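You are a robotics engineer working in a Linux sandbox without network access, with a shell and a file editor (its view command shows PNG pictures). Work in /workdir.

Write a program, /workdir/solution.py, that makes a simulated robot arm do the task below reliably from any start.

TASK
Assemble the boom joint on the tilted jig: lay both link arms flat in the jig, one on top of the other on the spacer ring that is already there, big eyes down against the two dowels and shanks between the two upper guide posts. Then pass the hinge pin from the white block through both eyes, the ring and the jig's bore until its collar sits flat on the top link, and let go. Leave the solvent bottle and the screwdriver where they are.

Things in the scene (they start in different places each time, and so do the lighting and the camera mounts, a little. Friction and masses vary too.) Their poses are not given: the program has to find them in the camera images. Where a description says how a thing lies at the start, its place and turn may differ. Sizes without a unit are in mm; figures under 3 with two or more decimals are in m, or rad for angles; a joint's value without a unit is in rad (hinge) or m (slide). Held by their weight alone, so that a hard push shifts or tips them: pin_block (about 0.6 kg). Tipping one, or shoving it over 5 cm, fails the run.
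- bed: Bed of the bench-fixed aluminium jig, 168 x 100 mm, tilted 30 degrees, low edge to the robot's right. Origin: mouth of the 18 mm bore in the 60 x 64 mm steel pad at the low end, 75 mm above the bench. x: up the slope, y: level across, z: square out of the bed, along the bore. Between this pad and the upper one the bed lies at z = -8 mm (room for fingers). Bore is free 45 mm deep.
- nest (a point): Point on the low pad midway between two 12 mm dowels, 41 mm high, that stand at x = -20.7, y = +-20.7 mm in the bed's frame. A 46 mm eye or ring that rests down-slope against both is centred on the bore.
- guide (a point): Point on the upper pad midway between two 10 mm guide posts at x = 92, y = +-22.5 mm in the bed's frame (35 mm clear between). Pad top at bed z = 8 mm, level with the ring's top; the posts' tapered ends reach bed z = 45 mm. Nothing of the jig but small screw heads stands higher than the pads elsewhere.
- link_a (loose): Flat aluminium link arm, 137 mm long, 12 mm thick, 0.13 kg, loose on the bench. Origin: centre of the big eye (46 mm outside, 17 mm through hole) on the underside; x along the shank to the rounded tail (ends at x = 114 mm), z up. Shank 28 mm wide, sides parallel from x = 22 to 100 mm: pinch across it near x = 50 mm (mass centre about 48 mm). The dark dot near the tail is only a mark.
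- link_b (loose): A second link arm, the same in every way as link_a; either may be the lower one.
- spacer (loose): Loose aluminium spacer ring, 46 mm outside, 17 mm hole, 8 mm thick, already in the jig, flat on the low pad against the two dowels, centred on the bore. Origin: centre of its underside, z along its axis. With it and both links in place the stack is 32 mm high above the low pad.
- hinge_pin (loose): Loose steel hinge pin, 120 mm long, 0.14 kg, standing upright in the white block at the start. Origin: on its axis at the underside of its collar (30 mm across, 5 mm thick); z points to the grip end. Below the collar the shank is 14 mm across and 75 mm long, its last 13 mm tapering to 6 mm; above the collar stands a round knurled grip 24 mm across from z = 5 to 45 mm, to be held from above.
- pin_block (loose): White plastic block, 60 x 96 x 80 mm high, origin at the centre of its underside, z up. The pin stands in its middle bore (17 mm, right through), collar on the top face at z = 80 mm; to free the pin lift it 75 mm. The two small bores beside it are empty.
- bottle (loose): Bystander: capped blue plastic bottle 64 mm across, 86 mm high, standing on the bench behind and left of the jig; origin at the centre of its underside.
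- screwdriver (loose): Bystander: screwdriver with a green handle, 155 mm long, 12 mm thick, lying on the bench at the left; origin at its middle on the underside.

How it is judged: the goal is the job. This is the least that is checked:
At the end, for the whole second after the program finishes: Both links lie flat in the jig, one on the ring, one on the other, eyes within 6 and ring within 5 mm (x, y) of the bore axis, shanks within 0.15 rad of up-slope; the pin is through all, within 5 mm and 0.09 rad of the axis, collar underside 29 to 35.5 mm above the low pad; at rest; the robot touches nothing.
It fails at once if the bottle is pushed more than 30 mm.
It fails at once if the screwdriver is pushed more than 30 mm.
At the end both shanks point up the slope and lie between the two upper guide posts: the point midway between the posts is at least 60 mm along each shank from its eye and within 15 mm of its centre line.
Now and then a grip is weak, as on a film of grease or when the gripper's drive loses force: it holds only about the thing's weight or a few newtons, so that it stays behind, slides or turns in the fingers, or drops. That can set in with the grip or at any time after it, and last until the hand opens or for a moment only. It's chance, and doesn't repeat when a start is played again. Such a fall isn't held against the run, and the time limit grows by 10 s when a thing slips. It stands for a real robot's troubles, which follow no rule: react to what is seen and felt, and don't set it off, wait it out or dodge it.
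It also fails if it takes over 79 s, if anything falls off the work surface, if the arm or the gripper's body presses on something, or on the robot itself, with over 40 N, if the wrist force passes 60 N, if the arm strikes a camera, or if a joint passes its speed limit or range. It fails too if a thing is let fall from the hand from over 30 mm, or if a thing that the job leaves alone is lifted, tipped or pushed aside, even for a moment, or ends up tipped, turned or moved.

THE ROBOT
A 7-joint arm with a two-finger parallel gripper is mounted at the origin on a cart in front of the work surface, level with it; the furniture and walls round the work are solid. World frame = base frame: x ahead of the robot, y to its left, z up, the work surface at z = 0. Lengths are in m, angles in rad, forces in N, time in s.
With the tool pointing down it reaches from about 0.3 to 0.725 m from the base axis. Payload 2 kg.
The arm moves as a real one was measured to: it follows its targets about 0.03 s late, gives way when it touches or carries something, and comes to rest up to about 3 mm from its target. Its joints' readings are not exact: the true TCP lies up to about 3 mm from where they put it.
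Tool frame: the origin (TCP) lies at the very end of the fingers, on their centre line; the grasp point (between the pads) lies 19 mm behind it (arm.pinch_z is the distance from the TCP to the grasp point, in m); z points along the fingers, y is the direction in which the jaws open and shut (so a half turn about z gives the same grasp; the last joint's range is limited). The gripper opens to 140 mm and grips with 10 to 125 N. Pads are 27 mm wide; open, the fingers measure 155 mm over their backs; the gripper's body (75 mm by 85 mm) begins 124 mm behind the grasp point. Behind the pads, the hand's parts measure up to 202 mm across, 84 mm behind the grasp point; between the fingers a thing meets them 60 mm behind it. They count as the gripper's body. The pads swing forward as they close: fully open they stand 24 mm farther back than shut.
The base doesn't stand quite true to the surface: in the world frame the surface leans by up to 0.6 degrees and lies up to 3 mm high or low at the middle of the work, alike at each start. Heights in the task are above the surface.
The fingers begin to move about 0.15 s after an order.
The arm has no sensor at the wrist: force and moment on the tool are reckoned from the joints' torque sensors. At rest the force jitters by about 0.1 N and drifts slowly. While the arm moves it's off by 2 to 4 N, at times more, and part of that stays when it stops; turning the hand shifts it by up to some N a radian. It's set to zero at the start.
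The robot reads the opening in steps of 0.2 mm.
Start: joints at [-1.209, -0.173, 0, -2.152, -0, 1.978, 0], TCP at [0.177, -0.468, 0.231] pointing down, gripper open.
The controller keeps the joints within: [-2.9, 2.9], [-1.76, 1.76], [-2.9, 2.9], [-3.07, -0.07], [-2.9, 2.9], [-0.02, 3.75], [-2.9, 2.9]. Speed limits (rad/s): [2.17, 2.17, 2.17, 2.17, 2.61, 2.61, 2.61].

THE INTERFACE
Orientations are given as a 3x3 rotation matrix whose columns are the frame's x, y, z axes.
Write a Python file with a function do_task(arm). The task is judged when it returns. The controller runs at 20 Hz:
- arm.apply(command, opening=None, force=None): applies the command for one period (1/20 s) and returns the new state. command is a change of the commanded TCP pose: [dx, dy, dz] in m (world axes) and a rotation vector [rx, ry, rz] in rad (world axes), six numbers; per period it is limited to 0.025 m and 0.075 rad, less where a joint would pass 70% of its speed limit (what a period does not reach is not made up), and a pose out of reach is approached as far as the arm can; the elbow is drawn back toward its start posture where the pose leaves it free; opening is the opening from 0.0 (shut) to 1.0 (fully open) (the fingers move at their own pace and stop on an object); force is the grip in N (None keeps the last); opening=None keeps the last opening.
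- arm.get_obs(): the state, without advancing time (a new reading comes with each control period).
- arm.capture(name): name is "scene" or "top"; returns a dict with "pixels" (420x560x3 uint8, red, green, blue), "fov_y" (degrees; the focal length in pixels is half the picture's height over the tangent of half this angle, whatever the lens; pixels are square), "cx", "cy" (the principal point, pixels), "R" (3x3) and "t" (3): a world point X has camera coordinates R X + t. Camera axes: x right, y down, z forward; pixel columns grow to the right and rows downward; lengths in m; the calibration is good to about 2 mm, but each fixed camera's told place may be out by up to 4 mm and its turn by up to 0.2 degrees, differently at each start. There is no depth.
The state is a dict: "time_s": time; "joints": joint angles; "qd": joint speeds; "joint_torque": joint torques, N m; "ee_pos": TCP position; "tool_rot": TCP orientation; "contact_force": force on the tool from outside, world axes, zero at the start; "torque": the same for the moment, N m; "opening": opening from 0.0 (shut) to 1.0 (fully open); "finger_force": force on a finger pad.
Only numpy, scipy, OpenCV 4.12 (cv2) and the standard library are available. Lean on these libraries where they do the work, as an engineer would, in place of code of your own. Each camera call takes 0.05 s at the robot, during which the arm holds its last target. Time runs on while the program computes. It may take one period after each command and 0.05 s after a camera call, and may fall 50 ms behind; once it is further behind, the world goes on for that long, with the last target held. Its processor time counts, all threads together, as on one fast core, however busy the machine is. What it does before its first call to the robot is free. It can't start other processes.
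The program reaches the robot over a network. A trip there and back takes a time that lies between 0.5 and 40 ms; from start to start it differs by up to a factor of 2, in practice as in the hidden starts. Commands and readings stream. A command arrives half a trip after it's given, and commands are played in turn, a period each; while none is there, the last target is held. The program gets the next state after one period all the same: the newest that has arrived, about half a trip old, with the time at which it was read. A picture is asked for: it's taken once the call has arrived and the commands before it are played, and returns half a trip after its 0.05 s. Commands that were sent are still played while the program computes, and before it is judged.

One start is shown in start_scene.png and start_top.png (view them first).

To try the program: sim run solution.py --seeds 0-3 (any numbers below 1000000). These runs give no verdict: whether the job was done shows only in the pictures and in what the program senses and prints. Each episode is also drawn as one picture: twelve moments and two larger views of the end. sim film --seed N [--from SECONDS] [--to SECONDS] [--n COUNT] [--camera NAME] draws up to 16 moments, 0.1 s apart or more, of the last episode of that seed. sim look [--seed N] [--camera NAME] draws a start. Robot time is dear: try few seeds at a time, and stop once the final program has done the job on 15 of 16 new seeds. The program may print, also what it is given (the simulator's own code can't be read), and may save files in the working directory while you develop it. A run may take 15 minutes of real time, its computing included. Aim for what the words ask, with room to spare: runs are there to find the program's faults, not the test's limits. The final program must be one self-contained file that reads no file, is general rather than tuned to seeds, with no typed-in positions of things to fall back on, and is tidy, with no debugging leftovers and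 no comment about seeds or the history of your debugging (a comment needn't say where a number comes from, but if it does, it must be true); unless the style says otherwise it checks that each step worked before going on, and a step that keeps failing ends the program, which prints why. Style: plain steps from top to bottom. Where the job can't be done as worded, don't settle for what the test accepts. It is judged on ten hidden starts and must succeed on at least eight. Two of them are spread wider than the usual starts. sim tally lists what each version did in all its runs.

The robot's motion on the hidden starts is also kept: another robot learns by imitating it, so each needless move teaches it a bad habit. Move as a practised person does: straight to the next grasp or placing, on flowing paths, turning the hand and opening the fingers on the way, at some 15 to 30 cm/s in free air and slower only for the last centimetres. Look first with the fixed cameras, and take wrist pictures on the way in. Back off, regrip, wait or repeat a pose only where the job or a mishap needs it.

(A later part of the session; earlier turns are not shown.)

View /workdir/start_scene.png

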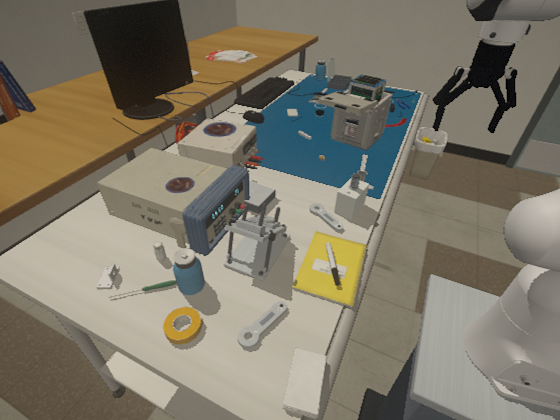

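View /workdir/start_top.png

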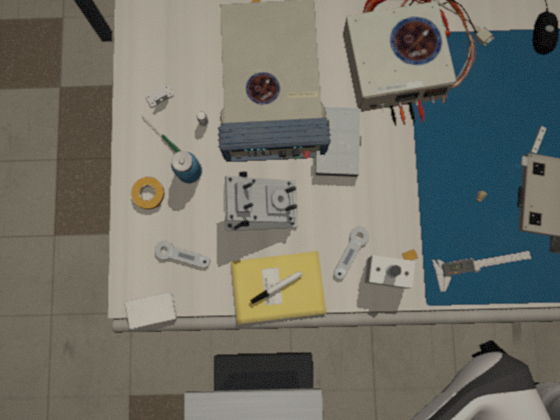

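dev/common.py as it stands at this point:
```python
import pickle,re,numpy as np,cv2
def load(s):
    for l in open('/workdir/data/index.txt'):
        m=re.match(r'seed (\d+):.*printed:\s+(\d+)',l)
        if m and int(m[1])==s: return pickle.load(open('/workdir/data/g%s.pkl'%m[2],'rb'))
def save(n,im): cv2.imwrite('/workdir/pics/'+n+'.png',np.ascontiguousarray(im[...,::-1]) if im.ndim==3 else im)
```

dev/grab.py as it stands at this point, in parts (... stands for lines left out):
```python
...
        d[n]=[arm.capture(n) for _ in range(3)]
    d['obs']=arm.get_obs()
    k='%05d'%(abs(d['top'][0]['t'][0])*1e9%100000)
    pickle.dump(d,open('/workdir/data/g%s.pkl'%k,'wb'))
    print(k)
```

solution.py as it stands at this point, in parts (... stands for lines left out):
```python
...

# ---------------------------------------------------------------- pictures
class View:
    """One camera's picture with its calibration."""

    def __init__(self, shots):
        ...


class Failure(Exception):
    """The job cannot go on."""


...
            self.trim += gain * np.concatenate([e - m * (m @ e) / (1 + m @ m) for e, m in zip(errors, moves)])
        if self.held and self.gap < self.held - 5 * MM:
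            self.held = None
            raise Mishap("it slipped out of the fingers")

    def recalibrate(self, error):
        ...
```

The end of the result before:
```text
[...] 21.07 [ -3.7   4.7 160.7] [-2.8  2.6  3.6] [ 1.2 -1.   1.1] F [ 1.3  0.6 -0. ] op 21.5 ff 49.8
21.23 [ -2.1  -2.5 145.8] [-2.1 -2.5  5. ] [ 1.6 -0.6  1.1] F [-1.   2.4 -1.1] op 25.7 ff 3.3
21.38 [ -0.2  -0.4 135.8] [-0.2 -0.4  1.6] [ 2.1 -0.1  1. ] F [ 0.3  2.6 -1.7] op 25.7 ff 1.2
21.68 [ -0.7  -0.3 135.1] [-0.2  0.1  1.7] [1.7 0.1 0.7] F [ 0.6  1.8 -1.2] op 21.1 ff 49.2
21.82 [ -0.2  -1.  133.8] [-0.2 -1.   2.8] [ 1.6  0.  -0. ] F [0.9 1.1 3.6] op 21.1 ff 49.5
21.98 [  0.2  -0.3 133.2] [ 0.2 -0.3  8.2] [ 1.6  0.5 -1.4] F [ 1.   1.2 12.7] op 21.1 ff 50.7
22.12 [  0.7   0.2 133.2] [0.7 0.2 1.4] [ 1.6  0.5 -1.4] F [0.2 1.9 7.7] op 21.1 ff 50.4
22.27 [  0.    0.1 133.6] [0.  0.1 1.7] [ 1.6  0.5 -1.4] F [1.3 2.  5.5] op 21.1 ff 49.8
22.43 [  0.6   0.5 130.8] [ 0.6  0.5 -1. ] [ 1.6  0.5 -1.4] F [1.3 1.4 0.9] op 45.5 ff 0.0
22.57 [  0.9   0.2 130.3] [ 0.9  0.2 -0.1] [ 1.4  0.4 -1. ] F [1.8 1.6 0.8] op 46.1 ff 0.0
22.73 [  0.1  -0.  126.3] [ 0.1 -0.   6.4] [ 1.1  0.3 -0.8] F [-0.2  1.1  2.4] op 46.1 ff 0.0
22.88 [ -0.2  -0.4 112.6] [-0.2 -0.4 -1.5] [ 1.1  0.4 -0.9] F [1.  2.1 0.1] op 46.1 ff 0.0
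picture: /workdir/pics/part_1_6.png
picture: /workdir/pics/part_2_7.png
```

```bash
cd /workdir; cat > solution.py <<'E'
"""Assemble the boom joint: two links into the tilted jig, then the hinge pin through them.

The parts are found by fitting their dark marks in both fixed cameras. The cameras and the arm
disagree by some millimetres, so the fingers are sighted over the jig before each part goes in,
and heights are taken by touch. Lengths are in metres unless they pass through mm() or MM.
"""
from collections import deque
from functools import cached_property, partial
from itertools import combinations

import cv2
import numpy as np
from scipy.optimize import least_squares
from scipy.spatial.transform import Rotation

cv2.setNumThreads(1)

MM = 1e-3
EX, EY, EZ = np.eye(3)
SLOPE = np.radians(30)
TRIES = 4

# Parts, in mm
RING, LINK_THICKNESS, STACK = 8, 12, 32
LINK_WIDTH, PIN_GRIP_WIDTH, PIN_TOP = 28, 24, 45
PINCH, TIP_CLEARANCE = 49, 1.5      # where the finger ends hold a link: along it, above its underside

# Pictures
FAINT, BLACK = 0.09, 0.4            # least relative step in brightness at the edge of a mark, of a finger
CAMERA_ERROR = np.tile([2.3 * MM] * 3 + [1.5e-3] * 3, 2)    # expected spread: place and turn of each camera
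BENCH_ERROR = np.array([2 * MM, 0.005, 0.005])              # expected spread: height and lean

# Arm
PERIOD = 0.05
FAST, TURN_RATE = 0.28, 1.25
JAW, READY, WIDE = 0.140, 0.052, 0.068
GRIP_FORCE = 50
DOWN = np.diag([1.0, -1.0, -1.0])


class Failure(Exception):
    """The job cannot go on."""


class Mishap(Exception):
    """A step went wrong; look where the part is and try again."""


class LeftBehind(Mishap):
    """The grip gave way at the start of the lift; the part is where it was."""


# ---------------------------------------------------------------- geometry
def mm(x, y, z):
    return np.array([x, y, z]) * MM


def unit(v):
    return v / np.maximum(np.linalg.norm(v, axis=-1, keepdims=True), 1e-12)


def turn(vector):
    return cv2.Rodrigues(np.asarray(vector, float))[0]


def turn_vector(R):
    return Rotation.from_matrix(R).as_rotvec()


def azimuth(v):
    return np.arctan2(v[1], v[0])


class Pose:
    def __init__(self, p=(0, 0, 0), R=np.eye(3)):
        self.p, self.R = np.array(p, float), np.array(R, float)

    def __matmul__(self, other):
        return Pose(self.p + self.R @ other.p, self.R @ other.R)

    def __call__(self, points):
        return np.asarray(points) @ self.R.T + self.p

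    def inv(self):
        return Pose(-self.R.T @ self.p, self.R.T)

    def shifted(self, d):
        return Pose(self.p + d, self.R)


def fit(residuals, start):
    return least_squares(residuals, start, method="lm", x_scale="jac", ftol=1e-3, max_nfev=300).x


# ---------------------------------------------------------------- what the things look like
# A model gives the outlines of a thing's dark marks as seen from `eye`, in the thing's frame.
# Each outline is rows of (point, tangent, direction from dark to light).
def disc(x, y, z, radius, n=12):
    a = np.arange(n) * 2 * np.pi / n
    out = np.c_[np.cos(a), np.sin(a), 0 * a]
    return np.stack([mm(x, y, z) + radius * MM * out, np.cross(EZ, out), out], 1)


def line(a, b, out, n):
    return np.stack([np.linspace(a, b, n), np.tile(unit(b - a), (n, 1)), np.tile(out, (n, 1))], 1)


def rod(eye, x, y, z0, z1, radius):
    side = unit(np.cross(EZ, eye - mm(x, y, z0)))
    return np.vstack([line(mm(x, y, z0) + s * radius * MM, mm(x, y, z1) + s * radius * MM, s, 6)
                      for s in (side, -side)])


def far_rim(eye, z, radius):
    rim = disc(0, 0, z, radius, 16)
    return rim[np.argsort(rim[:, 2] @ eye)[:7]]


def shade(xs, ys, z, darkness=0.0):
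    return [(x, y, z, darkness) for x in xs for y in ys]


SCREWS = [(x, y, -7) for x in (120, 61, -32) for y in (-42, 42)]
DOT = (101, 0, 12)
SMALL_BORES = [(0, -32, 80), (0, 32, 80)]


def jig_marks(eye):
    return ([disc(*screw, 4, 8) for screw in SCREWS]
            + [rod(eye, -20.7, y, 14, 34, 6) for y in (-20.7, 20.7)]
            + [rod(eye, 92, y, 13, 34, 5) for y in (-22.5, 22.5)])


def dot_mark(eye):
    return [disc(*DOT, 3.7, 16)]


def link_marks(eye):
    label = ([line(mm(39, 5 * s, 12), mm(72, 5 * s, 12), s * EY, 8) for s in (-1, 1)]
             + [line(mm(55 + 19 * s, -2.5, 12), mm(55 + 19 * s, 2.5, 12), s * EX, 3) for s in (-1, 1)])
    return dot_mark(eye) + [np.vstack(label)]


def block_marks(eye):
    return [disc(*bore, 4.5) for bore in SMALL_BORES] + [rod(eye, 0, 0, 92, 122, 12), far_rim(eye, 125, 12)]


def finger_marks(eye, gap, ends):
    """Silhouettes of the last 40 mm of the black fingers, in the tool frame, with or without their ends."""
    half, marks = mm(13, 2.6, 20), []
    faces = [(0, -1), (0, 1), (1, -1), (1, 1), (2, 1)]
    for side in (-1, 1):
        middle = np.array([0, side * (gap / 2 + half[1]), -half[2]])
        facing = {(k, s): s * (eye - middle)[k] > half[k] for k, s in faces}
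        edges = []
        for (i, a), (j, b) in combinations(faces, 2):
            if i != j and facing[i, a] != facing[j, b]:
                out = a * np.eye(3)[i] + b * np.eye(3)[j]
                centre, along = middle + half * out, 0.75 * half * (out == 0)
                edges.append(line(centre - along, centre + along, out, 3 + int(along.sum() / (2 * MM))))
        edges = np.vstack(edges)
        marks.append(edges if ends else edges[edges[:, 0, 2] < -13 * MM])
    return marks


class Kind:
    """A kind of thing: its model, the round marks a search starts from, and rows of (x, y, z, darkness)."""

    def __init__(self, marks, spots, shades, yaws, stance=Pose()):
        self.marks, self.spots, self.stance = marks, np.array(spots) * MM, stance
        self.points, darkness = np.array(shades)[:, :3] * MM, np.array(shades)[:, 3]
        self.pattern = unit(darkness - darkness.mean())
        self.yaws = np.radians(yaws)
        self.turns = np.array([turn(a * EZ) for a in self.yaws])

    def pose(self, place, ground):
        return ground @ Pose([place[0], place[1], 0], turn(place[2] * EZ)) @ self.stance

    def likeness(self, view, pixels):
        seen = view.sample(view.darkness, pixels)
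        return unit(seen - seen.mean(-1, keepdims=True)) @ self.pattern

    def score(self, view, pose, reach=0):
        """Near 1 if the thing is seen within `reach` pixels of this pose; also the shift at which it is seen."""
        match, shift = view.best_shift(self.marks, pose, reach)
        return max(match, 0) * self.likeness(view, view.project(pose(self.points)) + shift), shift

    def search(self, view, ground):
        """(score, (x, y, yaw)) of the places on the ground where the thing may be, best first."""
        found = []
        points = self.stance(self.points) @ self.turns.transpose(0, 2, 1)
        for spot in self.stance(self.spots):
            seen = view.on_plane(view.dark_spots, ground, spot[2])
            for p in seen[in_reach(ground(seen))]:
                origins = (p - self.turns @ spot) * [1, 1, 0]
                likeness = self.likeness(view, view.project(ground(points + origins[:, None])))
                k = likeness.argmax()
                if likeness[k] > 0.5:
                    place = np.r_[origins[k, :2], self.yaws[k]]
                    found.append((self.score(view, self.pose(place, ground))[0], place))
        return sorted(found, key=lambda f: -f[0])


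JIG = Kind(jig_marks, SCREWS[:2],
           [(*screw, 1) for screw in SCREWS] + shade([-20.7], [-20.7, 20.7], 28, 1) + shade([92], [-22.5, 22.5], 28, 1)
           + shade([-15, 0, 48, 105], [-42, 42], -8) + shade([45, 120], [-28, 0, 28], -8)
           + shade([0], [-15, 15], 8) + shade([15, 92], [0], 8),
           np.arange(30, 150, 1.0), Pose(mm(0, 0, 75), turn(-SLOPE * EY)))
LINK = Kind(link_marks, [DOT],
            shade([100, 102], [-1, 1], 12, 1.0) + shade(range(41, 72, 6), [-1.5, 1.5], 12, 0.4)
            + shade(range(20, 101, 8), [-10, 10], 12) + shade([-16, 16, 24, 31, 81, 87, 93, 109], [0], 12)
            + shade([-10, 0, 10], [-15, 15], 12),
            np.arange(0, 360, 2))
BLOCK = Kind(block_marks, SMALL_BORES[:1],
             shade([-1, 1], [-32, 32], 80, 0.6) + shade([-6, 0, 6], [-6, 0, 6], 125, 1.0)
             + shade([-23, -11, 11, 23], [-42, -32, 32, 42], 80) + shade([0], [-42, 42], 80),
             np.arange(0, 360, 2))

# The pin on its side, resting on its collar, grip towards +x: rows of (x, y, z, covered by the pin).
FALLEN_PIN = np.array(shade(range(2, 43, 8), [-8, 0, 8], 15, 1) + shade(range(-64, -5, 8), [-3, 3], 15, 1)
                      + shade(range(2, 43, 10), [-22, 22], 15) + shade(range(-70, -9, 10), [-15, 15], 15)
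                      + shade([53, -85], [-8, 0, 8], 15))


def in_reach(p):
    return (p[..., 0] > 0.2) & (np.hypot(p[..., 0], p[..., 1]) < 0.8)


# ---------------------------------------------------------------- pictures
class View:
    """One camera's picture with its calibration."""

    def __init__(self, shot, error):
        self.grey = cv2.cvtColor(shot["pixels"], cv2.COLOR_RGB2GRAY).astype(np.float32) + 8
        self.log = np.log(self.grey)
        self.focal = self.grey.shape[0] / 2 / np.tan(np.radians(shot["fov_y"]) / 2)
        self.centre = np.array([shot["cx"], shot["cy"]])
        self.told = Pose(shot["t"], shot["R"]).inv()
        self.correct(error)

    def correct(self, error):
        self.pose = Pose(self.told.p + error[:3], turn(error[3:]) @ self.told.R)

    @cached_property
    def darkness(self):
        """How much darker than its surroundings each pixel is; broad shadows do not count."""
        return cv2.morphologyEx(self.log, cv2.MORPH_BLACKHAT, cv2.getStructuringElement(cv2.MORPH_ELLIPSE, (15, 15)))

    @cached_property
    def dark_spots(self):
        """Centres of the small round dark spots, to a fraction of a pixel."""
        smooth = cv2.GaussianBlur(self.log, (0, 0), 0.7)
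        ring = cv2.circle(np.zeros((9, 9), np.uint8), (4, 4), 4, 1)
        spots = (smooth == cv2.erode(smooth, None)) & (cv2.erode(smooth, ring) - smooth > 0.08)
        v, u = np.argwhere(spots[1:-1, 1:-1]).T + 1
        rows = [(smooth[v - dv, u - du], smooth[v, u], smooth[v + dv, u + du]) for du, dv in ((1, 0), (0, 1))]
        return np.c_[u, v] + np.stack([0.5 * (a - c) / (a - 2 * b + c + 1e-6) for a, b, c in rows], 1)

    def project(self, points):
        c = (points - self.pose.p) @ self.pose.R
        return c[..., :2] / c[..., 2:] * self.focal + self.centre

    def on_plane(self, pixels, frame, z):
        """The points of the frame's plane at height z that these pixels show, in that frame."""
        camera = frame.inv() @ self.pose
        rays = np.c_[(pixels - self.centre) / self.focal, np.ones(len(pixels))] @ camera.R.T
        return camera.p + rays * (z - camera.p[2]) / rays[:, 2:]

    @staticmethod
    def sample(image, pixels):
        grid = pixels.reshape(-1, pixels.shape[-2], 2).astype(np.float32)
        return cv2.remap(image, grid, None, cv2.INTER_LINEAR, borderMode=cv2.BORDER_REPLICATE).reshape(pixels.shape[:-1])

    def outline(self, model, pose):
        """The model's edge points, their pixels and normals, and weights that make all marks count alike."""
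        marks = model(pose.inv()(self.pose.p))
        edges = np.vstack(marks)
        pixels = self.project(pose(edges[:, 0]))
        along, out = (self.project(pose(edges[:, 0] + MM * edges[:, k])) - pixels for k in (1, 2))
        normals = unit(along[:, ::-1] * [1, -1])
        normals *= np.sign(np.sum(normals * out, 1, keepdims=True))
        return edges[:, 0], pixels, normals, np.concatenate([np.full(len(m), 1 / len(m) / len(marks)) for m in marks])

    def best_shift(self, model, pose, reach, contrast=FAINT):
        """How well the outline can be laid on dark-to-light edges (1 at best), and the pixel shift that does it."""
        _, pixels, normals, weights = self.outline(model, pose)
        steps = np.arange(-reach, reach + 0.1, 0.5 if reach < 5 else 1.0)
        shifts = np.stack(np.meshgrid(steps, steps), -1).reshape(-1, 1, 2)
        inner, outer = (self.sample(self.log, pixels + shifts + d * normals) for d in (-1.3, 1.3))
        matches = np.tanh((outer - inner) / (1.7 * contrast)) @ weights
        return matches.max(), shifts[matches.argmax(), 0]

    def edges(self, model, pose, shift, contrast=FAINT):
        """The edges found close to the shifted outline: (model points, pixels, normals)."""
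        points, pixels, normals, _ = self.outline(model, pose)
        s = np.arange(-2.5, 2.51, 0.25)
        profile = self.sample(self.grey, (pixels + shift)[:, None] + s[:, None] * normals[:, None])
        rise, s = profile[:, 6:] - profile[:, :-6], s[3:-3]
        rows, k = np.arange(len(points)), rise.argmax(1)
        good = (k > 0) & (k < len(s) - 1) & (rise[rows, k] > contrast * profile[rows, k + 3])
        crest = np.maximum(rise - 0.7 * rise[rows, k, None], 0) * (np.abs(s - s[k, None]) <= 1)
        found = pixels + shift + normals * (crest @ s / (crest.sum(1) + 1e-9))[:, None]
        return points[good], found[good], normals[good]

    def misfit(self, pose, edges):
        """Residuals of a pose against found edges, softened so that stray edges count for little."""
        points, pixels, normals = edges
        distance = np.sum((self.project(pose(points)) - pixels) * normals, 1)
        return 1.5 * distance / (1 + (distance / 0.6) ** 2) ** 0.25


class Scene:
    """Where the bench, the jig, the block and the loose links are, and how far out the cameras' calibration is."""

    def __init__(self, arm):
        self.arm, self.camera_errors, self.bench = arm, np.zeros((2, 6)), Pose()
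        self.first_views = top, side = self.look()
        jig, block = self.find(top, JIG), self.find(top, BLOCK)
        if jig is None or block is None:
            raise Failure("cannot find the " + ("jig" if jig is None else "pin block"))
        self.jig = JIG.pose(jig, self.bench)
        links = self.find_links(top, side, 2)
        if len(links) < 2:
            raise Failure("cannot find both links")
        self.adjust([JIG, BLOCK, LINK, LINK], [jig, block, *links])

    def look(self):
        return [View(self.arm.capture(name), error) for name, error in zip(("top", "scene"), self.camera_errors)]

    def find(self, top, kind):
        found = kind.search(top, self.bench)
        return found[0][1] if found and found[0][0] > 0.7 else None

    def on_jig(self, top, point):
        x, y, _ = top.on_plane(top.project(point[None]), self.jig, 0.0)[0] / MM
        return -40 < x < 128 and abs(y) < 50

    def find_links(self, top, side, count):
        """Places of up to `count` links on the bench: clear from above, or fair from above and clear from the side."""
        found = []
        for score, place in LINK.search(top, self.bench)[:8]:
            pose = LINK.pose(place, self.bench)
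            support = max(LINK.score(side, pose, 7)[0], 0.5)
            if score + 0.5 * support > 1.1 and not self.on_jig(top, pose(mm(PINCH, 0, 12))):
                found.append((score + 0.5 * support, place))
        return [place for _, place in sorted(found, key=lambda f: -f[0])[:count]]

    def adjust(self, kinds, places):
        """Fit the things, the bench and both cameras together. The jig alone ties the cameras at first."""
        top, side = self.first_views

        def unpack(x):
            self.camera_errors = (x[:12] * CAMERA_ERROR).reshape(2, 6)
            top.correct(self.camera_errors[0])
            side.correct(self.camera_errors[1])
            height, *lean = x[12:15] * BENCH_ERROR
            self.bench = Pose([0.5, 0, height], turn([*lean, 0])) @ Pose(-0.5 * EX)
            return [kind.pose(place, self.bench) for kind, place in zip(kinds, x[15:].reshape(-1, 3))]

        def residuals(x):
            poses = unpack(x)
            return np.concatenate([view.misfit(poses[i], edges) for view, i, edges in seen] + [x[:15]])

        x = np.concatenate([np.zeros(15), *places])
        for first in (True, False):
            seen = []
            for i, (kind, pose) in enumerate(zip(kinds, unpack(x))):
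                seen.append((top, i, top.edges(kind.marks, pose, top.best_shift(kind.marks, pose, 1)[1])))
                if kind is JIG:
                    score, shift = side.best_shift(kind.marks, pose, 9 if first else 1)
                else:
                    score, shift = (0, None) if first else kind.score(side, pose, 2.5)
                if score > (0.55 if kind is JIG else 0.75):
                    seen.append((side, i, side.edges(kind.marks, pose, shift)))
            x = fit(residuals, x)
        self.jig, self.block, *self.links = unpack(x)

    def find_fallen_pin(self, views):
        """The pin lying on the bench, from what has grown darker since the first pictures, or None."""
        changes = [np.clip(cv2.GaussianBlur(old.log - new.log, (0, 0), 0.7), 0, 0.3) / 0.3
                   for old, new in zip(self.first_views, views)]
        top = views[0]
        pixels = np.argwhere(cv2.blur(changes[0], (5, 5))[::2, ::2] > 0.4)[:, ::-1] * 2.0
        middles = top.on_plane(pixels, self.bench, 15 * MM) * [1, 1, 0]
        middles = np.array([p for p in middles[in_reach(middles)] if not self.on_jig(top, p)]).reshape(-1, 3)
        covered = FALLEN_PIN[:, 3]
        weights = covered / covered.sum() - (1 - covered) / (1 - covered).sum()
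        best, pin = 0.3, None
        for yaw in np.radians(np.arange(0, 360, 5)) if len(middles) else ():
            lie = turn(yaw * EZ)
            origins = middles - 22 * MM * lie[:, 0]
            points = self.bench(origins[:, None] + FALLEN_PIN[:, :3] * MM @ lie.T)
            scores = sum(share * view.sample(change, view.project(points)) @ weights
                         for share, view, change in zip((0.7, 0.3), views, changes))
            if scores.max() > best:
                best = scores.max()
                pin = self.bench @ Pose(origins[scores.argmax()] + 15 * MM * EZ, lie @ np.c_[EZ, -EY, EX])
        return pin


# ---------------------------------------------------------------- the arm
# Paths run through states (x, y, z, lean about x, lean about y, yaw) of the tool.
def as_pose(state):
    return Pose(state[:3], turn([state[3], state[4], 0]) @ turn(state[5] * EZ) @ DOWN)


def as_state(pose):
    """The state of a tool pose, with the yaw taken the way round that the last joint can go."""
    axis = np.cross(pose.R[:, 2], EZ)
    lean = unit(axis) * np.arctan2(np.linalg.norm(axis), -pose.R[2, 2])
    twist = azimuth(turn(-azimuth(pose.p) * EZ) @ turn(-lean) @ pose.R[:, 0])
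    return np.r_[pose.p, lean[:2], azimuth(pose.p) + twist]


def displaced(state, d):
    return state + np.r_[d, 0, 0, 0]


def pad_retreat(gap):
    """How far the finger ends stand back from the TCP: the pads swing on 100 mm links."""
    return 0.1 * (0.9988 - np.sqrt(1 - (gap / 0.2 - 0.049) ** 2))


class Robot:
    """The arm, with all poses in the frame that the cameras see."""

    def __init__(self, arm):
        self.arm, self.obs = arm, arm.get_obs()
        self.offset = np.zeros(3)       # seen position less the position that the joints report
        self.trim = np.zeros(6)         # added to the commands to make up for sag and friction
        self.goal = as_state(self.pose)
        self.home = self.goal.copy()
        self.sent = as_pose(self.goal)
        self.forces = deque([self.obs["contact_force"]], 8)
        self.order = None               # an opening to be sent with the next step
        self.held = None                # the gap at which a part was gripped
        self.slipped = False

    @property
    def pose(self):
        return Pose(self.obs["ee_pos"] + self.offset, self.obs["tool_rot"])

    @property
    def gap(self):
        return self.obs["opening"] * JAW

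    @property
    def force(self):
        return np.mean(list(self.forces)[-2:], 0)

    def recalibrate(self, error):
        self.offset = self.offset + error
        self.goal = displaced(self.goal, error)

    def fingers(self, gap):
        self.order, self.held = gap / JAW, None

    def step(self, goal, free):
        """One period. In free air the trim learns from the error across the direction of travel."""
        before, wanted, self.goal = as_pose(self.goal), as_pose(goal), goal
        target = Pose(wanted.p - self.offset + self.trim[:3], turn(self.trim[3:]) @ wanted.R)
        command = np.r_[target.p - self.sent.p, turn_vector(target.R @ self.sent.R.T)]
        self.obs = self.arm.apply(command, self.order, GRIP_FORCE)
        self.sent, self.order = target, None
        self.forces.append(self.obs["contact_force"])
        if free:
            errors = before.p - self.pose.p, turn_vector(before.R @ self.pose.R.T)
            moves = (wanted.p - before.p) / (2 * MM), turn_vector(wanted.R @ before.R.T) / 0.005
            gain = 0.05 + 0.2 / (1 + np.sum(np.square(moves)))
            self.trim += gain * np.concatenate([e - m * (m @ e) / (1 + m @ m) for e, m in zip(errors, moves)])
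        if self.held:
            self.slipped |= self.obs["finger_force"] < 0.7 * GRIP_FORCE or abs(self.gap - self.held) > 0.7 * MM
            if self.gap < self.held - 5 * MM:
                self.held = None
                raise Mishap("it slipped out of the fingers")

    def wait(self, periods):
        for _ in range(periods):
            self.step(self.goal, False)

    def move(self, legs, stop=lambda: False, free=True, blend=7):
        """Flow through (state, speed) legs with rounded corners. True if `stop` ended the move."""
        states, times = [self.goal], [0.0]
        for state, speed in legs:
            d = state - states[-1]
            twist = d[5] - (azimuth(state) - azimuth(states[-1]))
            angle = max(np.linalg.norm(d[3:]), abs(twist) + 0.3 * np.linalg.norm(d[3:5]))
            times.append(times[-1] + max(np.linalg.norm(d[:3]) / speed, angle / TURN_RATE, 1e-4))
            states.append(state)
        ticks = np.arange(2 - blend, times[-1] / PERIOD + blend) * PERIOD
        window = np.hanning(blend + 2)[1:-1]
        path = [np.convolve(np.interp(ticks, times, c), window / window.sum(), "valid") for c in np.transpose(states)]
        start_force = self.force
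        for count, goal in enumerate(np.transpose(path)):
            self.step(goal, free)
            if stop():
                return True
            if np.linalg.norm(self.force - (self.forces[0] if count > 7 else start_force)) > 20 and count > 3:
                self.move([(displaced(as_state(self.pose), 5 * MM * unit(self.force - self.forces[0])), FAST)],
                          free=False, blend=2)
                raise Mishap("the hand bumped into something")
        return False

    def feel(self, direction, stages, limit):
        """Go straight through (distance, speed) stages, yielding sideways. True if `limit` newtons bar the way."""
        rest, done, pace = np.mean(list(self.forces)[-3:], 0), 0.0, 0.0
        for distance, speed in stages:
            while done < distance:
                push = self.force - rest
                if -push @ direction > limit:
                    return True
                side = push - direction * (push @ direction)
                give = unit(side) * max(np.linalg.norm(side) - 4, 0) * 0.08 * MM
                pace += np.clip(speed - pace, -0.025, 0.025)
                done += pace * PERIOD
                self.step(displaced(self.goal, direction * pace * PERIOD + give), np.linalg.norm(push) < 3)
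        return False

    def ease(self, direction, lead):
        """Stop pressing: take the goal back until it leads the hand by only `lead` in this direction."""
        excess = (self.goal[:3] - self.pose.p) @ direction - lead
        self.move([(displaced(self.goal, -excess * direction), FAST)], free=False, blend=2)


# ---------------------------------------------------------------- moves
def route(scene, start, end, reach=0.04, hang=0.025):
    """Legs along the lowest arch that clears the jig and the block, for a load that reaches out and hangs down."""
    obstacles = [(scene.jig(mm(95, 0, 0)), 0.07, 0.162), (scene.jig.p, 0.06, 0.125), (scene.block.p, 0.055, 0.127)]
    states = np.linspace(start, end, 21)
    for middle, radius, height in obstacles:
        near = np.linalg.norm(states[:, :2] - middle[:2], axis=1) < radius + reach
        states[near, 2] = np.maximum(states[near, 2], height + hang)
    for i, j in combinations(range(len(states)), 2):
        states[i:j + 1, 2] = np.maximum(states[i:j + 1, 2], np.linspace(states[i, 2], states[j, 2], j + 1 - i))
    return [(state, FAST) for state in (start, *states, end)]


def withdrawn(state, distance):
    return displaced(state, -distance * as_pose(state).R[:, 2])


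def approach(robot, scene, grasp, speed):
    """Legs from where the empty hand is to 25 mm short of a grasp; none if it is there already."""
    away = np.abs(as_pose(grasp).inv()(robot.goal[:3]))
    if max(away[:2]) < 15 * MM and abs(robot.goal[5] - grasp[5]) < 0.2:
        return [(withdrawn(grasp, 25 * MM), speed)] if away[2] > 25 * MM else []
    start = robot.goal if robot.goal[2] > 0.2 else withdrawn(robot.goal, 45 * MM)
    *legs, (above, _) = route(scene, start, withdrawn(grasp, 70 * MM))
    return legs + [(above, speed), (withdrawn(grasp, 25 * MM), min(speed, 0.2))]


def handier(robot, grip, part, target):
    """Of a grip and the same grip turned half round, the one that needs less turning within the wrist's range."""
    def cost(option):
        pick, place = as_state(part @ option), as_state(target @ option)
        beyond = sum(max(abs(s[5] - azimuth(s)) - 2.6, 0) for s in (pick, place))
        return abs(pick[5] - robot.goal[5]) + abs(place[5] - pick[5]) + 100 * beyond
    return min((grip, grip @ Pose(R=turn(np.pi * EZ))), key=cost)


def touch_bench(robot, scene, grasp, gap, speed):
    """Reach to a grasp until the open fingers touch what the part lies on; gives the tool's height over the grasp."""
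    robot.fingers(gap)
    legs = approach(robot, scene, grasp, speed) + [(displaced(grasp, 7 * MM * EZ), 0.07),
                                                   (displaced(grasp, -14 * MM * EZ), 0.025)]
    recent = deque([np.inf], 4)

    def touching():
        recent.append(robot.obs["finger_force"])
        return robot.goal[2] < grasp[2] + 25 * MM and recent[-1] > min(recent) + 1.0

    if not robot.move(legs, touching):
        raise Mishap("the fingers did not reach the bench")
    return robot.pose.p[2] - grasp[2]


def close_on(robot, width, lift=0.0):
    """Close the fingers, rising a little as they swing forward, and check that they hold something this wide."""
    opened = robot.gap
    robot.fingers(0)
    if lift:
        robot.ease(-EZ, -lift)
    for _ in range(25):
        before = robot.gap
        robot.wait(1)
        if robot.gap < opened - 5 * MM and abs(robot.gap - before) < 0.3 * MM:
            break
    if not width - 6 < robot.gap / MM < width + 1:
        raise Mishap("the fingers missed it")
    robot.held, robot.slipped = robot.gap, False


def release(robot):
    robot.fingers(READY)
    robot.wait(6)


def carry(robot, legs, low):
    """Carry the part away. If the grip gives way within `low` of where it lay, set it back down."""
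    start = robot.goal

    def still_low():
        return np.linalg.norm(robot.goal[:3] - start[:3]) < low

    try:
        if not robot.move(legs, lambda: robot.slipped and still_low()):
            return
        robot.wait(2)
        robot.feel(-EZ, [(robot.goal[2] - start[2], 0.06)], 6)
    except Mishap:
        if robot.held or not still_low():
            raise
    release(robot)
    raise LeftBehind("the grip gave way")


def stand_back(robot, scene):
    """Take the empty hand out of the cameras' way and look."""
    if robot.held:
        raise Failure("the part in the hand is caught on something")
    robot.fingers(max(robot.gap, READY))
    robot.move(route(scene, withdrawn(robot.goal, 70 * MM), robot.home))
    return scene.look()


def sight_hand(robot, scene, link=None):
    """Sight the fingers over the jig and correct the arm's offset along and across the bed.

    With a link in hand, whose expected pose is given, also give how far up its axis it really is."""
    top, side = scene.look()
    fingers = partial(finger_marks, gap=robot.gap + 1 * MM)
    axes = scene.jig.R.T * MM

    def hand(x):
        return robot.pose.shifted(x[:2] @ axes[:2])

    def held(x):
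        return link.shifted(x[:2] @ axes[:2] + x[2] * axes[0])

    targets = [(side, partial(fingers, ends=False), hand, BLACK, 0.4, 4.5),
               (top, partial(fingers, ends=link is None), hand, BLACK, 0.25, 3.5)]
    if link:
        targets.append((top, dot_mark, held, BLACK, 0.6, 4.5))
    x = np.zeros(3)
    for first in (True, False):
        seen = []
        for view, model, place, contrast, least, reach in targets:
            match, shift = view.best_shift(model, place(x), reach if first else 1.5, contrast)
            if match > least:
                seen.append((view, place, view.edges(model, place(x), shift, contrast)))
        x = fit(lambda x: np.concatenate([view.misfit(place(x), edges) for view, place, edges in seen]
                                         + [x / [2, 4, 5]]), x)
    robot.recalibrate(x[:2] @ axes[:2])
    return x[2] * MM


# ---------------------------------------------------------------- the links
def pick_link(robot, scene, link, careful):
    """Pinch a link across its shank; gives the tool's pose in the link's frame."""
    grip = handier(robot, Pose(mm(PINCH, 0, TIP_CLEARANCE), DOWN), link, scene.jig)
    grasp, speed = as_state(link @ grip), 0.1 if careful else FAST
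    if link.p[2] > 0.04:
        robot.fingers(READY)
        robot.move(approach(robot, scene, grasp, speed) + [(grasp, 0.04)])
        close_on(robot, LINK_WIDTH)
        return grip
    gap = WIDE if careful else READY
    lift = TIP_CLEARANCE * MM + pad_retreat(gap)
    error = touch_bench(robot, scene, grasp, gap, speed) + lift
    if not careful:
        if error > 8 * MM:
            robot.move([(withdrawn(robot.goal, 8 * MM), 0.1)], blend=3)
            raise LeftBehind("a finger came down on it")
        robot.recalibrate(-error * EZ)
    close_on(robot, LINK_WIDTH, lift)
    return grip


def place_link(robot, scene, grip, floor):
    """Lower the held link between the posts onto bed height `floor` and slide it down against the dowels."""
    jig, (up_slope, _, normal) = scene.jig, scene.jig.R.T
    drop = (52 - floor) * MM / np.cos(SLOPE)

    def hover():
        """Plumb above a spot a little up-slope of the seat, with the link just clear of the posts."""
        return as_state((jig @ Pose(mm(5, 0, floor)) @ grip).shifted(drop * EZ))

    def from_seat():
        return jig.inv()((robot.pose @ grip.inv()).p) / MM - [0, 0, floor]

    legs = route(scene, withdrawn(robot.goal, 70 * MM), displaced(hover(), 35 * MM * EZ), 0.075, 0.045)
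    carry(robot, legs + [(hover(), 0.12)], 60 * MM)
    for tolerance in (10, 16, 24):
        along = sight_hand(robot, scene, robot.pose @ grip.inv())
        grip = grip.shifted(-along * EX)
        robot.move([(displaced(hover(), -2 * MM * EZ), 0.06)], blend=3)
        landed = robot.feel(-EZ, [(drop - 11 * MM, 0.07), (drop + 8 * MM, 0.025)], 5.5)
        height = from_seat()[2]
        if height < tolerance:
            break
        robot.move([(hover(), 0.1)])
    else:
        raise Failure("the link will not go down between the posts")
    flat = landed and abs(height) < 3 and not robot.slipped
    if flat:
        robot.recalibrate(-height * MM * normal)
    robot.ease(-normal, 0.5 * MM)
    seated = robot.feel(-up_slope, [((from_seat()[0] + 14) * MM, 0.025)], 6) and abs(from_seat()[0]) < 4
    robot.ease(-up_slope, 1 * MM)
    release(robot)
    if not (flat and seated or link_in_seat(scene, scene.look()[0], floor)):
        raise Mishap("it may not be seated")


def link_in_seat(scene, top, floor):
    match, shift = top.best_shift(dot_mark, scene.jig @ Pose(mm(0, 0, floor)), 3, BLACK)
    return match > 0.6 and abs(shift[0]) <= 1 and abs(shift[1]) <= 2


def lay_link(robot, scene, level):
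    """Lay the nearest loose link in the jig as the lower (0) or the upper (1) one."""
    floor = RING + level * LINK_THICKNESS
    link = min(scene.links, key=lambda pose: np.linalg.norm(pose.p - robot.goal[:3]))
    scene.links.remove(link)
    for attempt in range(TRIES):
        try:
            place_link(robot, scene, pick_link(robot, scene, link, attempt > 0), floor)
            return
        except Mishap as mishap:
            print(f"Link {level + 1}: {mishap}.")
            if isinstance(mishap, LeftBehind) and link.p[2] < 0.04:
                continue
        top, side = stand_back(robot, scene)
        scene.links = [LINK.pose(place, scene.bench) for place in scene.find_links(top, side, 2 - level)]
        if len(scene.links) == 2 - level:
            link = scene.links.pop(0)
        elif len(scene.links) < 1 - level:
            raise Failure("a link is nowhere to be seen")
        elif link_in_seat(scene, top, floor):
            return
        else:
            plane = scene.jig @ Pose(mm(0, 0, floor + 1))
            found = [LINK.pose(place, plane) for score, place in LINK.search(top, plane)
                     if score > 0.7 and abs(place[1]) < 0.03 and -0.04 < place[0] < 0.03]
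            if not found:
                raise Failure("a link is nowhere to be seen")
            link = found[0]
    raise Failure(f"link {level + 1} is not in the jig after {TRIES} tries")


# ---------------------------------------------------------------- the pin
def pick_standing_pin(robot, scene):
    """Take the pin by its grip from above, jaws along the slope so that it rests on the lower finger when tilted."""
    pin = Pose(scene.block(mm(0, 0, 80)), scene.bench.R @ turn(azimuth(scene.jig.R[:, 0]) * EZ))
    grip = handier(robot, Pose(mm(0, 0, 14), turn(np.pi / 2 * EZ) @ DOWN), pin, scene.jig)
    grasp = as_state(pin @ grip)
    robot.fingers(READY)
    robot.move(approach(robot, scene, grasp, FAST) + [(grasp, 0.1)])
    close_on(robot, PIN_GRIP_WIDTH)
    return grip


def pick_fallen_pin(robot, scene, pin):
    """Take the lying pin by its grip with the hand leaning 30 degrees towards the grip's end."""
    grip = handier(robot, Pose(mm(-6.5, 0, 23), turn(np.radians(60) * EY) @ DOWN), pin, scene.jig)
    touch_bench(robot, scene, as_state(pin @ grip), WIDE, 0.1)
    close_on(robot, PIN_GRIP_WIDTH, TIP_CLEARANCE * MM + pad_retreat(WIDE) * np.cos(SLOPE))
    return grip


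def push_pin_in(robot, scene, grip, from_block):
    """Pass the held pin through the stack and let go. True if the collar was felt to land where it should."""
    normal = scene.jig.R[:, 2]

    def over(x, y, collar):
        return as_state(scene.jig @ Pose(mm(x, y, collar)) @ grip)

    lifted = displaced(robot.goal, (105 if from_block else 130) * MM * EZ)
    legs = route(scene, lifted, over(0, 0, 160), 0.02 if from_block else 0.1, 0.11)
    carry(robot, [(displaced(robot.goal, 40 * MM * EZ), 0.12)] + legs + [(over(0, 0, 138), 0.12)],
          (70 if from_block else 25) * MM)
    if from_block:
        sight_hand(robot, scene)
    start = 135
    for x, y in ((0, 0), (6, 0), (-6, 0), (0, 6), (0, -6), (12, 0), (-12, 0), (0, 12), (0, -12)):
        robot.move([(over(x, y, start), 0.06)], blend=3)
        landed = robot.feel(-normal, [((start - STACK - 10) * MM, 0.07), ((start - STACK + 9) * MM, 0.03)], 10)
        collar = scene.jig.inv()((robot.pose @ grip.inv()).p)[2] / MM
        if collar < STACK + 35:
            break
        start = min(max(collar + 8, STACK + 80), 145)
        robot.move([(displaced(robot.goal, (start - collar + 3) * MM * normal), 0.08)], free=False, blend=3)
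    else:
        raise Failure("the pin does not find the holes")
    robot.ease(-normal, 1 * MM)
    release(robot)
    robot.move([(withdrawn(robot.goal, 50 * MM), 0.15)])
    return landed and abs(collar - STACK) < 4 and not robot.slipped


def press_pin_home(robot, scene):
    """Press on the pin's top with the shut fingers. True if it is found at the height of a seated pin."""
    normal, top = scene.jig.R[:, 2], STACK + PIN_TOP
    grip = handier(robot, Pose(R=turn(np.pi / 2 * EZ) @ DOWN), scene.jig, scene.jig)
    above = as_state(scene.jig @ Pose(mm(0, 0, top + 40)) @ grip)
    if np.linalg.norm(robot.goal[:3] - above[:3]) < 0.04 and abs(robot.goal[5] - above[5]) < 0.2:
        robot.move([(above, 0.15)])
    else:
        robot.move(route(scene, robot.goal, withdrawn(above, 40 * MM)) + [(above, 0.1)])
    robot.fingers(0)
    robot.wait(6)
    landed = robot.feel(-normal, [(32 * MM, 0.06), (54 * MM, 0.03)], 12)
    height = scene.jig.inv()(robot.pose.p)[2] / MM
    robot.move([(withdrawn(robot.goal, 40 * MM), 0.15)])
    return landed and abs(height - top) < 4


def insert_pin(robot, scene):
    fallen = None
    for _ in range(TRIES):
        try:
            grip = pick_fallen_pin(robot, scene, fallen) if fallen else pick_standing_pin(robot, scene)
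            if push_pin_in(robot, scene, grip, not fallen) or press_pin_home(robot, scene):
                return
            raise Mishap("it is not seated")
        except Mishap as mishap:
            print(f"Pin: {mishap}.")
            if isinstance(mishap, LeftBehind) and not fallen:
                continue
        views = stand_back(robot, scene)
        place = scene.find(views[0], BLOCK)
        if place is not None:
            scene.block, fallen = BLOCK.pose(place, scene.bench), None
            continue
        fallen = scene.find_fallen_pin(views)
        if not fallen:
            if press_pin_home(robot, scene):
                return
            raise Failure("the pin is not in the block, on the bench or seated in the jig")
    raise Failure(f"the pin is not in after {TRIES} tries")


def do_task(arm):
    try:
        scene = Scene(arm)
        robot = Robot(arm)
        lay_link(robot, scene, 0)
        lay_link(robot, scene, 1)
        insert_pin(robot, scene)
        print("Assembled.")
    except (Failure, Mishap) as why:
        print(f"Stopped: {why}.")
E
cat > dev/grab.py <<'E'
import pickle
def do_task(arm):
    d={n:[arm.capture(n)] for n in ("top","scene")}
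    k='%05d'%(abs(d['top'][0]['t'][0])*1e9%100000)
    pickle.dump(d,open('/workdir/data/g%s.pkl'%k,'wb'))
    print(k)
E
sim run dev/grab.py --seeds 16-55 | grep -v peaks | paste - - - >> data/index.txt
cd dev; cat > t3.py <<'E'
from common import *
import sys,time;sys.path.insert(0,'..')
from solution import *
np.set_printoptions(precision=2,suppress=True,linewidth=200)
class A:
    def __init__(s,d): s.d=d
    def capture(s,n): return s.d[n][0]
def box(P,lo,hi,n=12): return P(np.stack(np.meshgrid(*[np.linspace(a,b,n) for a,b in zip(lo,hi)]),-1).reshape(-1,3)*MM)
for s in range(56):
    t=time.process_time()
    try: sc=Scene(A(load(s)))
    except Failure as e: print(s,e);continue
    t=time.process_time()-t;top,side=sc.first_views
    obs=np.vstack([box(sc.jig,(-40,-50,-20),(128,50,-8),25),box(sc.jig,(80,-62,-25),(100,62,0)),box(sc.block,(-30,-48,0),(30,48,80),20),box(sc.block,(-12,-12,80),(12,12,125))])
    cl=[]
    for l in sc.links:
        q=(l.inv()(obs)/MM)-[49,0,0]
        hw=np.interp(q[:,2],[0,55,70,165],[33,38,58,66]);ht=np.interp(q[:,2],[0,60,70,140,143],[14,14,20,20,38])
        cl.append(np.hypot(np.maximum(abs(q[:,0])-ht,0),np.maximum(abs(q[:,1])-hw,0)).min())
    fl=[round(a+.5*max(LINK.score(side,LINK.pose(p,sc.bench),7)[0],.5),2) for a,p in LINK.search(top,sc.bench)[:5] if not sc.on_jig(top,LINK.pose(p,sc.bench)(mm(49,0,12)))]
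    print(s,'%.2f'%t,'cam %.1f'%abs(sc.camera_errors.ravel()/CAMERA_ERROR).max(),'bench',np.r_[sc.bench(.5*EX)[2],turn_vector(sc.bench.R)[:2]]*1e3,'jig',sc.jig.p[:2],'%.0f'%np.degrees(azimuth(sc.jig.R[:,0])),np.array([JIG.score(top,sc.jig)[0],side.best_shift(jig_marks,sc.jig,0)[0],BLOCK.score(top,sc.block)[0]]),np.array(sorted(fl)[::-1][:3]),'clear',np.round(cl))
E
OPENBLAS_NUM_THREADS=1 python3 t3.py
```

```text
0 0.12 cam 0.9 bench [-0.13 -0.95  0.46] jig [0.57 0.  ] 102 [0.99 0.86 1.  ] [1.46 1.45 1.  ] clear [ 64. 110.]
1 0.13 cam 0.5 bench [-0.03  2.39  0.75] jig [ 0.57 -0.09] 104 [0.99 0.67 0.94] [1.46 1.41 1.01] clear [85. 77.]
2 0.14 cam 1.1 bench [-1.29 -1.46 -0.9 ] jig [0.58 0.03] 111 [0.97 0.86 0.92] [1.42 1.4  0.98] clear [278. 208.]
3 0.13 cam 0.6 bench [ 0.24 -4.43  0.64] jig [ 0.6  -0.01] 86 [0.99 0.75 0.98] [1.43 1.41 0.96] clear [ 46. 161.]
4 0.12 cam 1.4 bench [-0.64 -6.81  1.63] jig [ 0.55 -0.01] 107 [0.99 0.91 0.92] [1.37 1.37 0.98] clear [258. 196.]
5 0.11 cam 0.8 bench [-0.3  -4.39  0.82] jig [ 0.59 -0.05] 99 [0.99 0.75 0.91] [1.44 1.43 0.97] clear [48.  8.]
6 0.09 cam 0.4 bench [ 0.15 -3.9  -0.86] jig [0.57 0.01] 97 [1.   0.88 0.94] [1.36 1.35 0.87] clear [172. 287.]
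7 0.14 cam 0.6 bench [-0.68 -1.91 -0.09] jig [ 0.59 -0.03] 113 [1.   0.89 0.95] [1.45 1.37 0.99] clear [41. 77.]
8 0.11 cam 0.6 bench [-0.18 -4.17  0.65] jig [0.56 0.06] 108 [1.   0.93 0.96] [1.44 1.4  1.05] clear [ 18. 113.]
9 0.12 cam 1.1 bench [-0.74 -2.71  1.18] jig [ 0.6  -0.08] 88 [0.99 0.4  0.93] [1.43 1.41 0.92] clear [120. 210.]
10 0.09 cam 0.4 bench [-0.01 -1.9   0.19] jig [0.54 0.03] 90 [1.   0.89 0.98] [1.45 1.42 0.92] clear [68. 28.]
11 0.11 cam 0.5 bench [-0.2  -3.07  0.72] jig [ 0.59 -0.09] 87 [0.96 0.43 0.96] [1.44 1.29 0.96] clear [8. 0.]
12 0.12 cam 0.6 bench [-0.59 -5.86 -0.66] jig [ 0.6  -0.06] 94 [0.98 0.57 0.95] [1.38 1.37 1.  ] clear [133. 233.]
13 0.10 cam 0.7 bench [-0.39 -5.34 -0.84] jig [ 0.59 -0.1 ] 105 [0.99 0.64 0.98] [1.43 1.39 0.93] clear [159. 167.]
14 0.12 cam 0.6 bench [ 0.33 -1.93 -0.35] jig [0.57 0.  ] 111 [1.   0.89 0.97] [1.42 1.34 0.98] clear [86.  0.]
15 0.08 cam 0.4 bench [-0.05  0.16 -0.6 ] jig [ 0.56 -0.11] 95 [1.   0.59 0.93] [1.37 1.33 0.89] clear [158. 185.]
16 0.12 cam 0.9 bench [-1.41 -2.92 -1.19] jig [0.6 0. ] 111 [0.99 0.91 0.94] [1.42 1.41 0.98] clear [297. 263.]
17 0.09 cam 0.7 bench [ 0.26 -1.73  0.72] jig [ 0.56 -0.12] 93 [0.99 0.53 0.94] [1.39 1.28 0.94] clear [146.  14.]
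18 0.11 cam 0.4 bench [-0.38 -0.69 -0.01] jig [ 0.57 -0.07] 88 [0.99 0.68 0.98] [1.44 1.42 0.92] clear [110.  72.]
19 0.10 cam 0.8 bench [-0.12 -4.49  3.9 ] jig [ 0.6  -0.04] 103 [0.99 0.75 0.95] [1.44 1.4  0.95] clear [47. 69.]
20 0.10 cam 0.4 bench [ 0.45 -3.9   0.61] jig [ 0.57 -0.05] 104 [0.96 0.74 0.95] [1.43 1.41 0.97] clear [35. 62.]
21 0.10 cam 0.8 bench [ 0.92 -1.84 -1.46] jig [ 0.59 -0.08] 115 [0.99 0.77 0.91] [1.42 1.41 0.88] clear [85. 68.]
22 0.12 cam 0.6 bench [-1.04 -3.17  0.17] jig [ 0.57 -0.04] 105 [0.99 0.8  0.95] [1.35 1.33 1.  ] clear [188. 149.]
23 0.11 cam 0.4 bench [ 0.05 -2.33  0.01] jig [ 0.55 -0.1 ] 89 [0.92 0.69 0.97] [1.41 1.41 0.99] clear [151. 127.]
24 0.13 cam 0.6 bench [-0.56 -4.28  1.65] jig [ 0.6  -0.09] 107 [0.98 0.58 0.88] [1.39 1.37 0.99] clear [233. 101.]
25 0.11 cam 0.5 bench [-0.6  -1.96 -0.86] jig [ 0.56 -0.03] 87 [0.97 0.7  0.95] [1.4  1.2  1.06] clear [25. 17.]
26 0.11 cam 0.8 bench [-1.17 -1.91  0.36] jig [ 0.58 -0.04] 94 [0.99 0.59 0.94] [1.43 1.33 1.  ] clear [ 92. 203.]
27 0.10 cam 0.8 bench [-1.37 -3.02  2.3 ] jig [ 0.6  -0.02] 105 [0.99 0.8  0.94] [1.39 1.36 0.92] clear [12. 41.]
28 0.13 cam 0.8 bench [-0.73 -1.19 -0.15] jig [0.59 0.02] 106 [0.99 0.88 0.93] [1.43 1.43 1.02] clear [241. 194.]
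29 0.11 cam 0.9 bench [ 0.54 -1.32 -0.53] jig [ 0.57 -0.01] 91 [0.99 0.86 0.97] [1.41 1.31 0.96] clear [ 92. 105.]
30 0.12 cam 1.2 bench [-0.94 -6.4   1.02] jig [ 0.56 -0.11] 97 [0.98 0.72 0.96] [1.45 1.44 0.99] clear [143. 149.]
31 0.14 cam 0.7 bench [ 0.28 -4.55  1.43] jig [ 0.56 -0.15] 92 [0.99 0.51 0.85] [1.42 1.38 0.99] clear [136.   2.]
32 0.11 cam 0.8 bench [ 0.63 -4.49  1.53] jig [ 0.56 -0.1 ] 95 [0.99 0.65 0.86] [1.31 1.3  0.88] clear [79. 23.]
33 0.12 cam 0.6 bench [ 0.43 -2.91  2.1 ] jig [ 0.55 -0.11] 93 [0.99 0.57 0.92] [1.41 1.19 1.03] clear [216.   6.]
34 0.08 cam 0.8 bench [-0.18 -3.96  0.76] jig [ 0.6  -0.02] 90 [0.99 0.69 0.91] [1.44 1.42 0.94] clear [98. 47.]
35 0.09 cam 0.9 bench [ 0.97 -4.62  0.39] jig [0.58 0.02] 105 [0.94 0.83 0.9 ] [1.43 1.41 0.91] clear [253. 260.]
36 0.10 cam 0.8 bench [-0.35 -1.21  0.66] jig [ 0.6  -0.02] 92 [0.99 0.64 0.94] [1.42 1.41 0.96] clear [115.  65.]
37 0.12 cam 0.5 bench [-0.08 -5.51  1.23] jig [ 0.59 -0.07] 110 [0.99 0.75 0.95] [1.39 1.38 0.97] clear [135. 166.]
38 0.11 cam 0.8 bench [ 0.85 -2.93  1.37] jig [ 0.57 -0.07] 102 [0.99 0.68 0.92] [1.36 1.34 0.94] clear [99.  0.]
39 0.12 cam 0.8 bench [ 0.1  -4.77 -0.23] jig [0.57 0.03] 105 [1.   0.93 0.94] [1.44 1.41 0.88] clear [277. 252.]
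40 0.12 cam 1.1 bench [-0.48 -3.01 -0.07] jig [ 0.59 -0.  ] 104 [0.99 0.83 0.95] [1.46 1.44 0.98] clear [37. 50.]
41 0.10 cam 0.6 bench [ 0.75 -3.08  0.65] jig [ 0.55 -0.04] 111 [0.97 0.93 0.98] [1.45 1.2  0.92] clear [104.   0.]
42 0.13 cam 0.4 bench [ 0.16 -6.28  2.53] jig [ 0.59 -0.11] 106 [0.99 0.59 0.91] [1.4  1.39 1.04] clear [ 26. 138.]
43 0.10 cam 1.0 bench [ 0.1  -1.02 -0.45] jig [0.59 0.01] 110 [1.   0.9  0.91] [1.46 1.39 0.97] clear [121.  89.]
44 0.14 cam 0.5 bench [-0.48 -4.77 -0.36] jig [ 0.56 -0.07] 114 [0.99 0.88 0.97] [1.45 1.45 0.9 ] clear [ 80. 171.]
45 0.11 cam 0.6 bench [-0.12 -2.45  1.99] jig [ 0.56 -0.19] 95 [0.97 0.49 0.95] [1.45 1.4  1.07] clear [134.  80.]
46 0.12 cam 0.6 bench [-0.43 -2.17  0.74] jig [ 0.55 -0.08] 87 [0.99 0.75 0.87] [1.47 1.42 1.04] clear [ 0. 28.]
47 0.13 cam 0.5 bench [ 0.6  -2.1  -0.92] jig [ 0.57 -0.01] 105 [1.   0.88 0.97] [1.46 1.45 0.99] clear [77. 18.]
48 0.11 cam 0.5 bench [-0.4  -6.67  1.53] jig [ 0.6  -0.11] 104 [0.99 0.52 0.96] [1.45 1.44 1.13] clear [224. 100.]
49 0.12 cam 1.1 bench [-1.17 -4.73  0.6 ] jig [0.61 0.04] 90 [1.   0.82 0.91] [1.43 1.39 0.91] clear [224. 313.]
50 0.13 cam 0.7 bench [-0.15 -0.08 -0.67] jig [ 0.6  -0.08] 114 [0.97 0.65 0.95] [1.44 1.22 0.96] clear [127.   0.]
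51 0.12 cam 0.5 bench [-0.24 -3.65  3.05] jig [0.57 0.01] 92 [0.99 0.82 0.86] [1.44 1.41 0.98] clear [288. 221.]
52 0.11 cam 0.9 bench [-0.39 -4.4  -0.82] jig [0.56 0.  ] 90 [0.97 0.85 0.98] [1.46 1.43 1.06] clear [155. 241.]
53 0.13 cam 0.9 bench [-1.34 -3.74 -2.72] jig [ 0.58 -0.03] 91 [0.99 0.87 0.97] [1.45 1.43 0.9 ] clear [215. 236.]
54 0.09 cam 1.0 bench [ 0.63 -1.44  0.35] jig [ 0.56 -0.06] 95 [0.99 0.82 0.93] [1.45 1.41 0.93] clear [196. 151.]
55 0.16 cam 1.2 bench [-0.06 -3.33 -0.66] jig [ 0.57 -0.04] 107 [1.   0.86 0.88] [1.41 1.38 1.06] clear [233. 182.]
```

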